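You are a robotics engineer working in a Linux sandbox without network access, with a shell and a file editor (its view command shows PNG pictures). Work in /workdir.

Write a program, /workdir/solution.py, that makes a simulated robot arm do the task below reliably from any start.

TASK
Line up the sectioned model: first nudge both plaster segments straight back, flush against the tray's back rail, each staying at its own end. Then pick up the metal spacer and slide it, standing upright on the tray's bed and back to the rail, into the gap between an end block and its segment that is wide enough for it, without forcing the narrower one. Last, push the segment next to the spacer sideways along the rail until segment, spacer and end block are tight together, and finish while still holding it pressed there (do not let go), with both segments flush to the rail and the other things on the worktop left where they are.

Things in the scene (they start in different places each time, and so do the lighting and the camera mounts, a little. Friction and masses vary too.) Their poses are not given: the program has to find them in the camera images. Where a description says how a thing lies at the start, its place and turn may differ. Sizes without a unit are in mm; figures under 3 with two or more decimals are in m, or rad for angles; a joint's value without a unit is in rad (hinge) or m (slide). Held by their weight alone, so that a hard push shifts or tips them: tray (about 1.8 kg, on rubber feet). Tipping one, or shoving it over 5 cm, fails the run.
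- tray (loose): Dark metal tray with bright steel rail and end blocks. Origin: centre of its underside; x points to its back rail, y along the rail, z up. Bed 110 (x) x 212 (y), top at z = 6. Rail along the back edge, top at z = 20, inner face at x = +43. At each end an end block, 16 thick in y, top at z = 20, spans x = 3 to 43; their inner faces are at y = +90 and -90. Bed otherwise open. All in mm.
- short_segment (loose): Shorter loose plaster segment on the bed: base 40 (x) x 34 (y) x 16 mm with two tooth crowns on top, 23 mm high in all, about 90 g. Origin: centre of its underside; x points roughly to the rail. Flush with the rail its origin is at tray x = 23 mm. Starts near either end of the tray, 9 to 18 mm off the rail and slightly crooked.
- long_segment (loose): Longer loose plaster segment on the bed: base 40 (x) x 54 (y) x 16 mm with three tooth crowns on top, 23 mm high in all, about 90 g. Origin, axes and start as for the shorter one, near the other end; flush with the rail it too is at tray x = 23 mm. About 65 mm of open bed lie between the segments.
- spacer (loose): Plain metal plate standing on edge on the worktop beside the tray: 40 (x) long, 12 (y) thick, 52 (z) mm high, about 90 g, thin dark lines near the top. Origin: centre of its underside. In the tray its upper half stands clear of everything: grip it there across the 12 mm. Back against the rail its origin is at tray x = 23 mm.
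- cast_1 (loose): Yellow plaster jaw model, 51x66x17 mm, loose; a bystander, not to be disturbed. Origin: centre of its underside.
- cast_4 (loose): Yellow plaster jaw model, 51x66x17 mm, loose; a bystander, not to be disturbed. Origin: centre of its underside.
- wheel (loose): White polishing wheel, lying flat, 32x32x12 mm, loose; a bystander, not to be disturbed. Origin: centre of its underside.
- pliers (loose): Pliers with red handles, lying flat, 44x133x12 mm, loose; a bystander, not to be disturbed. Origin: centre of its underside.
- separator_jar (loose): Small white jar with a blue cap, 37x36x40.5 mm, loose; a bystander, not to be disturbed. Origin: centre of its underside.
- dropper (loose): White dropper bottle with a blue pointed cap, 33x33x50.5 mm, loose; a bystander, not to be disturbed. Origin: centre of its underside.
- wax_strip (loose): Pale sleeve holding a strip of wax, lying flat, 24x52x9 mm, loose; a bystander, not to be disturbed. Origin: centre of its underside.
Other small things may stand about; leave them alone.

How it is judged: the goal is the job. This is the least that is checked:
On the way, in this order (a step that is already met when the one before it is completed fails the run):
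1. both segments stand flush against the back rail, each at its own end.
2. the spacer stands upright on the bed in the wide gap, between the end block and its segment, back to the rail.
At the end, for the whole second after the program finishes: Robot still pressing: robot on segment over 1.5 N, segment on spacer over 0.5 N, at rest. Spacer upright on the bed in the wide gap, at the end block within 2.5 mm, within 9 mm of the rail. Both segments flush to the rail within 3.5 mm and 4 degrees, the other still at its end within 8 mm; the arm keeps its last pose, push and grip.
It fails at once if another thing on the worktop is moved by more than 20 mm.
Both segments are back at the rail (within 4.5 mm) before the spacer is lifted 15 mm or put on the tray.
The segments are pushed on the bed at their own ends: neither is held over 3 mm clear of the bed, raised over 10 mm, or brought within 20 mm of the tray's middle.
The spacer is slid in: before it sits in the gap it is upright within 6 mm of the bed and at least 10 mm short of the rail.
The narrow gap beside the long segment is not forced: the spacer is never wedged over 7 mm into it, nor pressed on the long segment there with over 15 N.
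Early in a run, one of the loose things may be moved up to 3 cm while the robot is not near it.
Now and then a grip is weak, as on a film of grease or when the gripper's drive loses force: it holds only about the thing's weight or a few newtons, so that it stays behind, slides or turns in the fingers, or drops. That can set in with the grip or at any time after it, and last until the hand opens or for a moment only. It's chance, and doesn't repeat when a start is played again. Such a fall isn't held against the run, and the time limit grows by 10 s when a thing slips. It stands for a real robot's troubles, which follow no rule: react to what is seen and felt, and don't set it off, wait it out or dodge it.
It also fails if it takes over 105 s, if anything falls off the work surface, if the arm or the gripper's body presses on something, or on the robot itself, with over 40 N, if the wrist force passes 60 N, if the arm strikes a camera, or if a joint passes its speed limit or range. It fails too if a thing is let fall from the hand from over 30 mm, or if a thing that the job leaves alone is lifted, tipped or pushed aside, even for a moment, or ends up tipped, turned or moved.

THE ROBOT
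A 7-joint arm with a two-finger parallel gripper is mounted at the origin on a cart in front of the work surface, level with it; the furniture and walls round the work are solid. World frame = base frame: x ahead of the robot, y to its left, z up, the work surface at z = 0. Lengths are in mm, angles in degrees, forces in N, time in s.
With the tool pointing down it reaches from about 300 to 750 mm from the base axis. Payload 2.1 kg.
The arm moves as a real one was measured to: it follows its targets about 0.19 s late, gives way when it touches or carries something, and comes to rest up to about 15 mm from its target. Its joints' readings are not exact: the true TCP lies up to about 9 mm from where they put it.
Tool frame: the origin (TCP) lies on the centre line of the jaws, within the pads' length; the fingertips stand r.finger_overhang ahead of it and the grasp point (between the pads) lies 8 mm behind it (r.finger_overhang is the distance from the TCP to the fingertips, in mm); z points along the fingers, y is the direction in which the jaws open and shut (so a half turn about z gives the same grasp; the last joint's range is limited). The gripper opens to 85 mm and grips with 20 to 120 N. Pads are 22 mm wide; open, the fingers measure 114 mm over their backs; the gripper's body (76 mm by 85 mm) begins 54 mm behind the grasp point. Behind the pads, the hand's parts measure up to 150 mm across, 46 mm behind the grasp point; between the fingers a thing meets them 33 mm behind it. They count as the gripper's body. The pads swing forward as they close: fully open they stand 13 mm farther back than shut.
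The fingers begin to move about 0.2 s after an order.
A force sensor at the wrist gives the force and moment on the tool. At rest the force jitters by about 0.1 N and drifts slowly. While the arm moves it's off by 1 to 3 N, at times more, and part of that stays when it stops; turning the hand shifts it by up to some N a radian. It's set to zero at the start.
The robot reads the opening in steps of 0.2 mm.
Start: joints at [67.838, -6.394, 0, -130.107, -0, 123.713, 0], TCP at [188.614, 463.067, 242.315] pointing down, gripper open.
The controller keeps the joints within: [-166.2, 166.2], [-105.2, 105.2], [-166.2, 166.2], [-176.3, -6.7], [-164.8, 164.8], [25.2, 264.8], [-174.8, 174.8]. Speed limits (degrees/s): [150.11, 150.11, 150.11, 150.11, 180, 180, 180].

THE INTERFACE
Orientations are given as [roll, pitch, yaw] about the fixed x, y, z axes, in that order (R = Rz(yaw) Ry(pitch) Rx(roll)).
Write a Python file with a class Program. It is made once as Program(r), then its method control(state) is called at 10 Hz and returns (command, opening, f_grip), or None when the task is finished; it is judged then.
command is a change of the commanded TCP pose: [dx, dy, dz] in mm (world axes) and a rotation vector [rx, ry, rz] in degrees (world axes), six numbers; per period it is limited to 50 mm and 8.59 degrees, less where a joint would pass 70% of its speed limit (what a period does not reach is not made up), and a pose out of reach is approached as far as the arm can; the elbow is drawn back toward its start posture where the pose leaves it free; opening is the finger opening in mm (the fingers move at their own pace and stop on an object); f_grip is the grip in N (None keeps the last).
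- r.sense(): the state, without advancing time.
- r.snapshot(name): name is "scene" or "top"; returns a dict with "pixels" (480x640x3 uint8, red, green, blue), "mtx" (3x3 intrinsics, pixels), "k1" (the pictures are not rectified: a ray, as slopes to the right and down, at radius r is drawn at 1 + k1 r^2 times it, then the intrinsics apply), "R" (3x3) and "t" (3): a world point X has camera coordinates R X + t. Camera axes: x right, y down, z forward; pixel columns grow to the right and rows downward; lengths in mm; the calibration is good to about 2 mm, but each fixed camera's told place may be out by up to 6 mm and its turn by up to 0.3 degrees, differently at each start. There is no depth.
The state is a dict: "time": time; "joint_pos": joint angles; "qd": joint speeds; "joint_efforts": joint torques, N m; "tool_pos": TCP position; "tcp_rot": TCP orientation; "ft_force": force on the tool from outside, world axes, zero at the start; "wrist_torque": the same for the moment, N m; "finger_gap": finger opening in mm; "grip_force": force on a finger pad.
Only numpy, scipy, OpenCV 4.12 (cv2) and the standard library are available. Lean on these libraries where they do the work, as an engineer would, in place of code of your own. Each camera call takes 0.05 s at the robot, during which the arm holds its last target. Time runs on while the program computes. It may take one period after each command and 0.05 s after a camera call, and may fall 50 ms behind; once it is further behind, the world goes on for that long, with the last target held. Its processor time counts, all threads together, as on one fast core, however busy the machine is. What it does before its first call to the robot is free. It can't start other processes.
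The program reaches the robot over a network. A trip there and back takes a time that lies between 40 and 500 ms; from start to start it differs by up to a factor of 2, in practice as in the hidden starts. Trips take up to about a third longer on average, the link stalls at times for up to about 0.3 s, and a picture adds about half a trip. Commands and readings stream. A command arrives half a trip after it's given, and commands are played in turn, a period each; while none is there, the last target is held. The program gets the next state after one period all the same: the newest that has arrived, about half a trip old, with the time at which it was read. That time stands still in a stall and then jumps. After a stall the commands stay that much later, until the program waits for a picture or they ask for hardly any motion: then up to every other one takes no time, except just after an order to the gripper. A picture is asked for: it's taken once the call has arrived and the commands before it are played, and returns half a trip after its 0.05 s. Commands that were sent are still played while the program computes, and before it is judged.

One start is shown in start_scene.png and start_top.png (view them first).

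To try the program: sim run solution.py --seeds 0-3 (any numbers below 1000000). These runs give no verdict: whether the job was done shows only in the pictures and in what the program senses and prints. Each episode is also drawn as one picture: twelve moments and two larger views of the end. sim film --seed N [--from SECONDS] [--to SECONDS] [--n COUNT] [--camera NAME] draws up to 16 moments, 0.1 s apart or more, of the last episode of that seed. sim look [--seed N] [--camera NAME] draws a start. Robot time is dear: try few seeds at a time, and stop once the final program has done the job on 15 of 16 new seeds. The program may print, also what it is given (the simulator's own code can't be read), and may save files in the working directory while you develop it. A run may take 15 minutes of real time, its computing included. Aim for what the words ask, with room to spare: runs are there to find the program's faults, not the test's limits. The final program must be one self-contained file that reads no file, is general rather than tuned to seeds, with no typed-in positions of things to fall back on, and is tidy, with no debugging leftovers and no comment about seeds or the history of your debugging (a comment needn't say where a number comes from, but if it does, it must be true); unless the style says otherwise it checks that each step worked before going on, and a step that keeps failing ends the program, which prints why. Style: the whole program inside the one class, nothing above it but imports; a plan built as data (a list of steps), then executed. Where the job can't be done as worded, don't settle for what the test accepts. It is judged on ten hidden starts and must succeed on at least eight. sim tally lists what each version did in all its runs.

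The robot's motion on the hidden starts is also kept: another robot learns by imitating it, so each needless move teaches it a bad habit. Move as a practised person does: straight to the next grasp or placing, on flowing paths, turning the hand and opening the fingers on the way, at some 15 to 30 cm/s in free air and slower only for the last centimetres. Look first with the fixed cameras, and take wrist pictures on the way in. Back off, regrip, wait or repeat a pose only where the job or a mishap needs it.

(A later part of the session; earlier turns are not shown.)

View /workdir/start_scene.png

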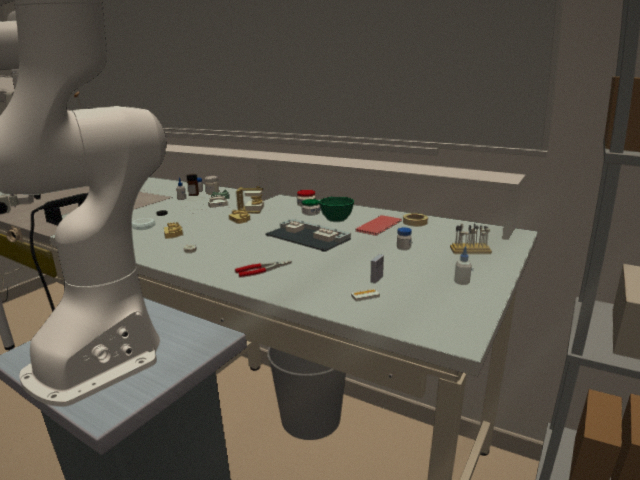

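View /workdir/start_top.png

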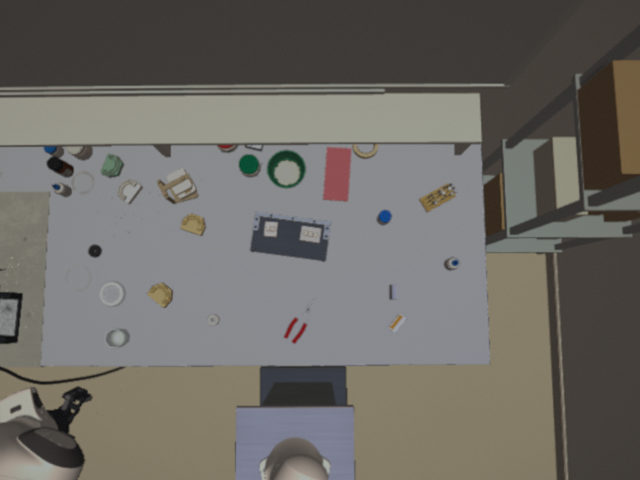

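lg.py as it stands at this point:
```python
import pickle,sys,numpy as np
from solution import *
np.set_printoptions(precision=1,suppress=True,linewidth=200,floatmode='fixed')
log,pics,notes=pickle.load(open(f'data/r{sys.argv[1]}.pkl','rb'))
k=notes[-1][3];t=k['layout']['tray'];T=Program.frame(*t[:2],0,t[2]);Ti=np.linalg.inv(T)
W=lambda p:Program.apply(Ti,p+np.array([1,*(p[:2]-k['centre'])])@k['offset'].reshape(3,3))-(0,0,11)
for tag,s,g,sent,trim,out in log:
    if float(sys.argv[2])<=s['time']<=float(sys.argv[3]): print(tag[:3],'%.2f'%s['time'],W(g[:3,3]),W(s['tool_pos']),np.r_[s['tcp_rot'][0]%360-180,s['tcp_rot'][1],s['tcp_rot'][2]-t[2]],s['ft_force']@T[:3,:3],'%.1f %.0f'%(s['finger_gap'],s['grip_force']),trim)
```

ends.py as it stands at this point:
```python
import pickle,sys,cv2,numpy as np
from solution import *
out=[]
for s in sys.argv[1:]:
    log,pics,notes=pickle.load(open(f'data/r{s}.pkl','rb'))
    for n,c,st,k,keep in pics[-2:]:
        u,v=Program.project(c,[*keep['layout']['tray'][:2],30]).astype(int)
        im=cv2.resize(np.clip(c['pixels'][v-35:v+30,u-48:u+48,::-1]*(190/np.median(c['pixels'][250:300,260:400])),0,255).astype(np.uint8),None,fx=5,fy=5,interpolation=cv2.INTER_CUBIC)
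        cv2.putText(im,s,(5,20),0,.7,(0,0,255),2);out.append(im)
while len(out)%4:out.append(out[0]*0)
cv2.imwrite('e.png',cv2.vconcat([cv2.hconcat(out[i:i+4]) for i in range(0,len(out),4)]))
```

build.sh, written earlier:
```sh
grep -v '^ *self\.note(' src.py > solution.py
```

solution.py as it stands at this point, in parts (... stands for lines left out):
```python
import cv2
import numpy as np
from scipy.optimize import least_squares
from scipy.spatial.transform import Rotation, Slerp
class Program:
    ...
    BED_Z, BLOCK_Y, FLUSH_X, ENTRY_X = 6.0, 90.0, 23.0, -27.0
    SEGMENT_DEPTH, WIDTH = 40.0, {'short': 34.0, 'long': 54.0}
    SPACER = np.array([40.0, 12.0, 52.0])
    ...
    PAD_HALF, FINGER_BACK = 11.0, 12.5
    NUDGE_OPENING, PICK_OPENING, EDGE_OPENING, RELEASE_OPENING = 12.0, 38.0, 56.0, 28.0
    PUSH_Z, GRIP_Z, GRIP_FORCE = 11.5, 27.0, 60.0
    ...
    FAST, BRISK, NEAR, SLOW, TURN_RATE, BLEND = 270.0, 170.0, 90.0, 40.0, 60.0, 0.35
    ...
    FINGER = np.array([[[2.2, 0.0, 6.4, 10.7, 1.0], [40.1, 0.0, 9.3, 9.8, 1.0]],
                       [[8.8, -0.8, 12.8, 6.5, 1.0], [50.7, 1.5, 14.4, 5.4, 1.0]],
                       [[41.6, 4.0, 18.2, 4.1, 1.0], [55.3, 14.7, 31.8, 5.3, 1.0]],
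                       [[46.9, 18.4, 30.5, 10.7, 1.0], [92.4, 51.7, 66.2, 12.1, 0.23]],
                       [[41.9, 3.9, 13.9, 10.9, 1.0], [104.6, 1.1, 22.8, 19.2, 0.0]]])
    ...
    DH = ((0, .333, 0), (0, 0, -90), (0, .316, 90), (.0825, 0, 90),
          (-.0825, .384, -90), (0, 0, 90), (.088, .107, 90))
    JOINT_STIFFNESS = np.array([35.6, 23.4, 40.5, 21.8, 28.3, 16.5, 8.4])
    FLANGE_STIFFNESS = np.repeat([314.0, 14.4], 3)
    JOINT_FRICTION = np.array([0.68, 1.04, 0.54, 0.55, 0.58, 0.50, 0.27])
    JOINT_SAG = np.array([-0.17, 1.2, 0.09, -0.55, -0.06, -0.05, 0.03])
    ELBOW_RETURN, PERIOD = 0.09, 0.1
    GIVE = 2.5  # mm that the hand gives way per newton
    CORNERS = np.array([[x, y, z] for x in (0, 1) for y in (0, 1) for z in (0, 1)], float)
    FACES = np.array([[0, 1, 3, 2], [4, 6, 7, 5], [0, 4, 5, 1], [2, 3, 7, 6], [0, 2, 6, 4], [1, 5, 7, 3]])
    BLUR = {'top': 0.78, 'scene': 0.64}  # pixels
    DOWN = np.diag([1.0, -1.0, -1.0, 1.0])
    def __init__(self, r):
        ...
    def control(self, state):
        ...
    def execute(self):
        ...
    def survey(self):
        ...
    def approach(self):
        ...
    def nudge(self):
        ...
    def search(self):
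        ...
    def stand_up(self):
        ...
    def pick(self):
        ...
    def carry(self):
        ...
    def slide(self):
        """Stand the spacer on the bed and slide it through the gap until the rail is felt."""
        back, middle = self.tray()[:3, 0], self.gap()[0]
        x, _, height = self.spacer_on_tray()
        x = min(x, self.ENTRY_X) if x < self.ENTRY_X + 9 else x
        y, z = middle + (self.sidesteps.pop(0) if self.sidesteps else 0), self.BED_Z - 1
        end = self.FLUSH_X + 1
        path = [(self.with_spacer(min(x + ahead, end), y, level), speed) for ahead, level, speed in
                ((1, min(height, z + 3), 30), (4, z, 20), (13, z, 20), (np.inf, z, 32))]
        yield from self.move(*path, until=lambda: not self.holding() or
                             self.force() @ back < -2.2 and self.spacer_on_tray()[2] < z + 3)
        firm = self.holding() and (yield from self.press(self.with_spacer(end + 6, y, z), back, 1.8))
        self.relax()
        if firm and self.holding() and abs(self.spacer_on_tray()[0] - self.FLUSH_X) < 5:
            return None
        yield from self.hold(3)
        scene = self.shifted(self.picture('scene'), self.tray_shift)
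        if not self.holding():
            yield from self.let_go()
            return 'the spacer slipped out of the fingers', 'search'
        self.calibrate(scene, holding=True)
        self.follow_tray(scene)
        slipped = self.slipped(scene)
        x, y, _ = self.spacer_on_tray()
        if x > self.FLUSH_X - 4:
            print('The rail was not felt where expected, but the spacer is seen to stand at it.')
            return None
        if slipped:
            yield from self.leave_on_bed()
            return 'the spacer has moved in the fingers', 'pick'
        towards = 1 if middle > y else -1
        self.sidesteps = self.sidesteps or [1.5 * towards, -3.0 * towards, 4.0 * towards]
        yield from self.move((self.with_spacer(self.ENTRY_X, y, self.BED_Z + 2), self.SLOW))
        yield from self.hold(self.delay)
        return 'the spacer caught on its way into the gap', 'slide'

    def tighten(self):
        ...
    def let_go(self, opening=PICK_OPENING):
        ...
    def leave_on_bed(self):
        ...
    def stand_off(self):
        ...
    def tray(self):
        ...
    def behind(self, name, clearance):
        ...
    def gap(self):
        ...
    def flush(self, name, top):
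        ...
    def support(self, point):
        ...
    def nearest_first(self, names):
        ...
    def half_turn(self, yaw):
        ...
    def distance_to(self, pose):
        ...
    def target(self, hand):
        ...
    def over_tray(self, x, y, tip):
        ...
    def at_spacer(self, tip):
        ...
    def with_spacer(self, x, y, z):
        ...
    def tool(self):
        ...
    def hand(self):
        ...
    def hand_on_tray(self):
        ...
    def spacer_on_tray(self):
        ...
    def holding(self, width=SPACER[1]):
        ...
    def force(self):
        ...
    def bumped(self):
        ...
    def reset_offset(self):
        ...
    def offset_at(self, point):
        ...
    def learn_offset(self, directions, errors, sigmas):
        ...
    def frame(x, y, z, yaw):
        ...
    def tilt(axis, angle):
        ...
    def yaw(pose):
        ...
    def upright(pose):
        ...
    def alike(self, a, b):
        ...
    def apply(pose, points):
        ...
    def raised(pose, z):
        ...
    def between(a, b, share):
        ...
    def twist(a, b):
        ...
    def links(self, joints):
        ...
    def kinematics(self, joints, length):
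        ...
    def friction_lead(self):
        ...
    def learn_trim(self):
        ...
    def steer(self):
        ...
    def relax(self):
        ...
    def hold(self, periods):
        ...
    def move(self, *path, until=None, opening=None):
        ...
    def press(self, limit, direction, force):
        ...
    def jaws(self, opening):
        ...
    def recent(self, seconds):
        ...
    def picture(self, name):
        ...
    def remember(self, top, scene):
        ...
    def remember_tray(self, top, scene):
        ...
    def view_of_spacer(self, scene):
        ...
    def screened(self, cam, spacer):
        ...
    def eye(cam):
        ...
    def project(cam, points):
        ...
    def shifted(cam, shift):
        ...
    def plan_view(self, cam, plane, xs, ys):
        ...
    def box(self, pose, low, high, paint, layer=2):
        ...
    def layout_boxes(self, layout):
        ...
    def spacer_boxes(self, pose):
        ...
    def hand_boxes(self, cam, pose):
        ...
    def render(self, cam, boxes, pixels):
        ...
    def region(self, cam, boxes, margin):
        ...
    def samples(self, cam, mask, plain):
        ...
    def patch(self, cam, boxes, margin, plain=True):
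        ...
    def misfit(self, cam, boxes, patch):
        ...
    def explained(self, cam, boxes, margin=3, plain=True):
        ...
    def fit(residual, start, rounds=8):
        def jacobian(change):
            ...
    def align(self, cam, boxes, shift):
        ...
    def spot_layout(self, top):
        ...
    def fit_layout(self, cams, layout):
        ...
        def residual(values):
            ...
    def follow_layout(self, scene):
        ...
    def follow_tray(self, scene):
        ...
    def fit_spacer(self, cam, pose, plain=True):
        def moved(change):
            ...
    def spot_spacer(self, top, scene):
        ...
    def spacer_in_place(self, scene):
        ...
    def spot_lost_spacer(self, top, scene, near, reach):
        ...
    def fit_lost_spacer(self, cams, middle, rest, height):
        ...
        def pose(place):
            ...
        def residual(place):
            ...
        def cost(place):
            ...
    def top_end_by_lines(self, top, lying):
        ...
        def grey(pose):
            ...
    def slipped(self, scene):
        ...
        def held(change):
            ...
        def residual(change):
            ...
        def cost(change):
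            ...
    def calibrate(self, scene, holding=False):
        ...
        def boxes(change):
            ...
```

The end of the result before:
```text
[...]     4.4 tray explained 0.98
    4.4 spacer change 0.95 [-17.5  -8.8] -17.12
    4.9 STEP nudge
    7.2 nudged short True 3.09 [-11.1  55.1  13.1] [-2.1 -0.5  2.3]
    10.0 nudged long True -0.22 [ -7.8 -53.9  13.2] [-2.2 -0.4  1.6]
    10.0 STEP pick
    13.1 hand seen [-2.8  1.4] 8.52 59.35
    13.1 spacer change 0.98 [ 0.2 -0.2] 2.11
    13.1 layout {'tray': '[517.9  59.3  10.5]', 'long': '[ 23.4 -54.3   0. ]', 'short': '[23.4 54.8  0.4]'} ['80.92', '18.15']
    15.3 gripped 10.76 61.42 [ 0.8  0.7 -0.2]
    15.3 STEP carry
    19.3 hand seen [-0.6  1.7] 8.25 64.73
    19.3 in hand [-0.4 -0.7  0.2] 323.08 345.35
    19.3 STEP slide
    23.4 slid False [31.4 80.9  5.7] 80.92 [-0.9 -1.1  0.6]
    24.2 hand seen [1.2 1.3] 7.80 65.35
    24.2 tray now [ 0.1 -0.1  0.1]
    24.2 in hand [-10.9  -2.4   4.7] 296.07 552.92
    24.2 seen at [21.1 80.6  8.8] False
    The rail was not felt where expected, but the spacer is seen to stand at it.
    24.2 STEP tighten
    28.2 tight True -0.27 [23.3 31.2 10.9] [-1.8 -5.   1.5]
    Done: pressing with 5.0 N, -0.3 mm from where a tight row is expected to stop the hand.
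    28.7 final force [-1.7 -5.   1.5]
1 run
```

```bash
cd /workdir; python3 lg.py 103 15 23.6 | awk 'NR%4==0' | cut -c1-130; python3 ends.py 103 101 102 100
```

View /workdir/e.png

```text
car 15.32 [ -20.4 -368.5   29.6] [ -19.4 -367.9   27.5] [ -0.1  -0.2 -32.8] [-0.5 -0.1 -1.1] 10.8 61 [ 0.1  0.3 -0.6]
car 15.71 [ -20.8 -358.3   58.3] [ -19.5 -367.8   27.2] [ -0.1  -0.1 -32.8] [-0.3 -0.2 -0.4] 10.8 61 [ 0.1  0.3 -0.6]
car 16.12 [ -24.2 -281.4   63.6] [ -18.7 -367.6   38.8] [ -0.1  -0.1 -32.7] [-1.1  0.1 -1.7] 10.8 61 [ 0.1  0.3 -0.6]
car 16.52 [ -28.0 -193.9   63.5] [ -15.8 -329.8   62.7] [  0.0  -0.2 -27.6] [-0.2 -0.9 -0.2] 10.8 61 [ 0.1  0.3 -0.6]
car 16.90 [ -31.0 -106.3   63.1] [ -17.6 -241.5   61.1] [  0.3   0.0 -16.9] [-1.7 -0.1 -1.3] 10.8 61 [ 0.1  0.3 -0.6]
car 17.32 [-30.6 -18.7  61.2] [ -24.1 -146.9   62.6] [ 0.3  0.0 -4.9] [-0.4  0.0 -2.3] 10.8 61 [ 0.1  0.3 -0.6]
car 17.71 [-29.1  57.7  56.1] [-27.9 -61.9  62.6] [ 0.2  0.0 -0.1] [ 0.3 -0.4 -2.0] 10.8 61 [ 0.1  0.3 -0.6]
car 18.12 [-26.0  80.5  43.5] [-29.2  28.5  60.6] [ 0.1 -0.0  0.2] [-1.2  0.4 -1.7] 10.8 61 [ 0.1  0.3 -0.6]
car 18.52 [-25.8  81.2  43.0] [-28.8  75.9  49.7] [-0.0 -0.0  0.1] [ 0.1 -0.4 -0.7] 10.8 61 [ 0.1  0.3 -0.6]
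sli 19.68 [-24.9  80.9  36.4] [-26.4  81.3  42.4] [0.0 0.0 0.1] [-0.2 -0.1 -0.9] 10.8 61 [ 0.1  0.3 -0.6]
sli 20.07 [-18.7  80.7  32.3] [-26.1  81.2  40.5] [-0.0 -0.0  0.0] [ 0.0 -0.2 -0.9] 10.8 61 [ 0.1  0.3 -0.6]
sli 20.48 [-9.2 80.6 32.3] [-23.4  80.7  33.0] [-0.0  0.1 -0.0] [-0.2 -0.4 -1.1] 11.8 14 [ 0.2  0.3 -0.5]
sli 20.88 [ 3.5 80.5 32.3] [-14.5  80.7  32.7] [-0.0 -0.2 -0.0] [-0.4 -0.1 -0.8] 11.8 11 [ 0.2  0.3 -0.6]
sli 21.29 [16.3 80.4 32.3] [-3.2 80.5 32.7] [-0.0 -0.2 -0.0] [-0.2 -0.3 -1.4] 11.8 11 [ 0.2  0.3 -0.7]
sli 21.69 [25.1 80.3 32.3] [ 9.6 80.3 32.7] [-0.0 -0.2 -0.0] [-0.4 -0.4 -0.8] 11.8 11 [ 0.2  0.3 -0.8]
sli 22.08 [27.2 80.3 32.3] [21.7 80.3 32.7] [-0.0 -0.2 -0.0] [-0.2  0.5 -0.7] 11.8 11 [ 0.2  0.3 -0.8]
sli 22.49 [30.5 80.3 32.3] [25.0 80.2 32.7] [-0.0 -0.1 -0.0] [-1.2 -0.2  0.4] 11.8 11 [ 0.2  0.3 -0.8]
sli 22.88 [34.8 80.4 32.3] [29.0 80.2 33.0] [-0.1 -0.1 -0.0] [-0.9 -0.2  0.4] 11.8 11 [ 0.2  0.3 -0.8]
sli 23.28 [36.9 80.4 32.3] [31.1 80.1 33.0] [-0.1 -0.1 -0.0] [-1.2 -0.4 -0.1] 11.8 11 [ 0.2  0.3 -0.8]
```

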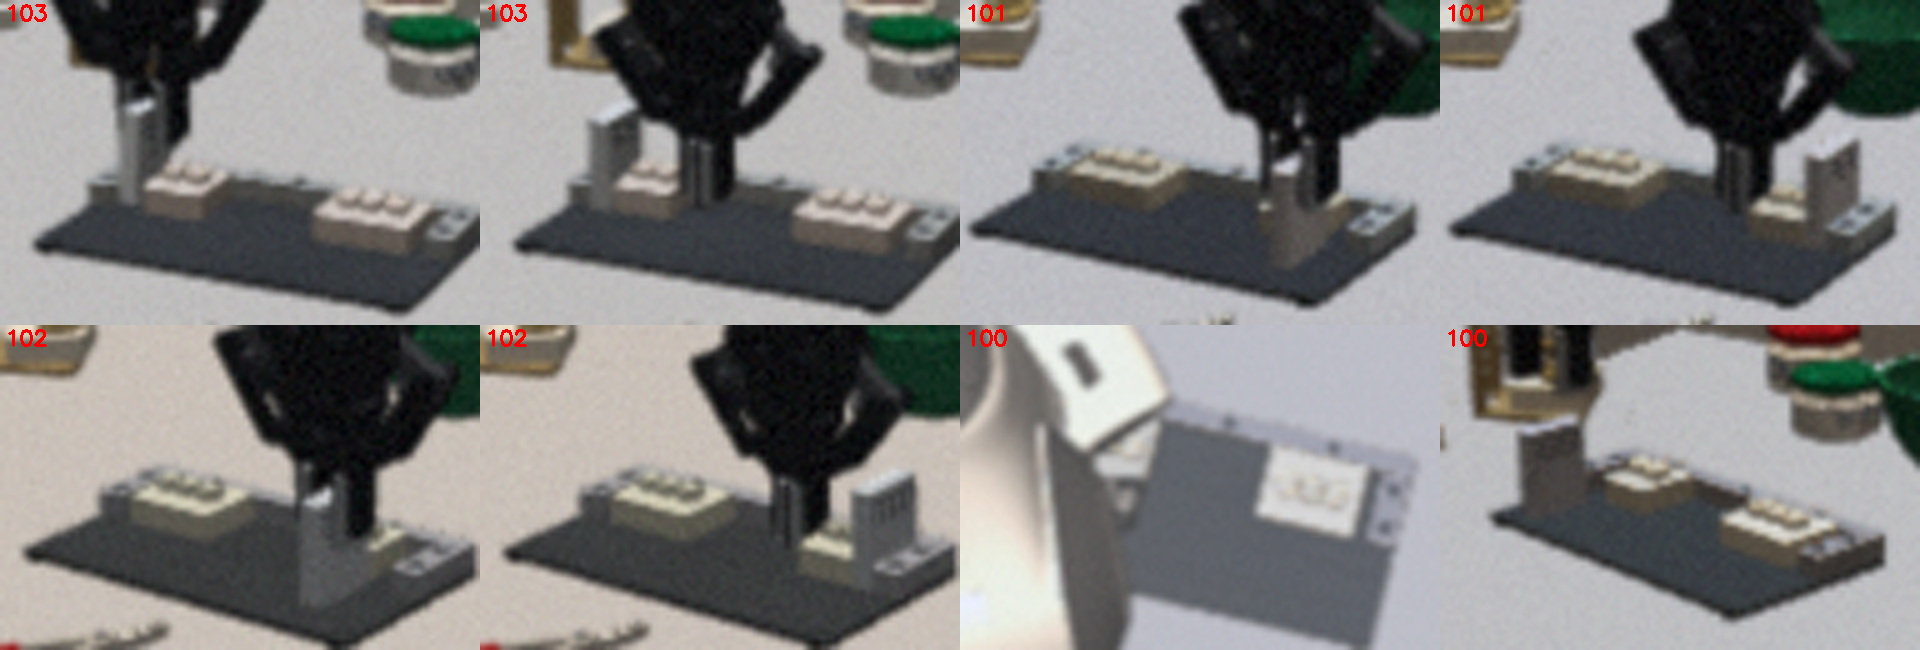

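```bash
cd /workdir; python3 - <<'E'
s=open('src.py').read()
a="        x = min(x, self.ENTRY_X) if x < self.ENTRY_X + 9 else x\n"
assert a in s
s=s.replace(a,"        if height > self.BED_Z + 4:\n            x = min(x, self.ENTRY_X)\n")
open('src.py','w').write(s)
E
sh build.sh; sim run solution.py --seeds 200-205 | grep -v -e drawn -e printed
```

```text
seed 200: ran (27.17 s, 0.73 s of it while the program computed)
  peaks (forces smoothed over 0.04 s; joint_speed as a share of its limit): {'wrist_N': 5.07, 'joint_speed': 0.17}
    Done: pressing with 5.4 N, -1.2 mm from where a tight row is expected to stop the hand.
seed 201: ran (32.99 s, 0.9 s of it while the program computed)
  peaks (forces smoothed over 0.04 s; joint_speed as a share of its limit): {'wrist_N': 5.1, 'joint_speed': 0.17}
    Step 'slide': the spacer caught on its way into the gap; going on from 'slide'.
    Done: pressing with 4.9 N, -2.5 mm from where a tight row is expected to stop the hand.
seed 202: ran (25.29 s, 0.58 s of it while the program computed)
  peaks (forces smoothed over 0.04 s; joint_speed as a share of its limit): {'wrist_N': 3.94, 'joint_speed': 0.17}
    Done: pressing with 3.7 N, +0.6 mm from where a tight row is expected to stop the hand.
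seed 203: ran (27.8 s, 0.66 s of it while the program computed)
  peaks (forces smoothed over 0.04 s; joint_speed as a share of its limit): {'wrist_N': 5.78, 'joint_speed': 0.28}
    Done: pressing with 5.1 N, -0.4 mm from where a tight row is expected to stop the hand.
seed 204: ran (27.79 s, 0.54 s of it while the program computed)
  peaks (forces smoothed over 0.04 s; joint_speed as a share of its limit): {'wrist_N': 5.2, 'joint_speed': 0.25}
    Done: pressing with 4.9 N, -1.9 mm from where a tight row is expected to stop the hand.
seed 205: ran (28.7 s, 0.67 s of it while the program computed)
  peaks (forces smoothed over 0.04 s; joint_speed as a share of its limit): {'wrist_N': 5.16, 'joint_speed': 0.28}
    Done: pressing with 5.0 N, +0.1 mm from where a tight row is expected to stop the hand.
6 run
```

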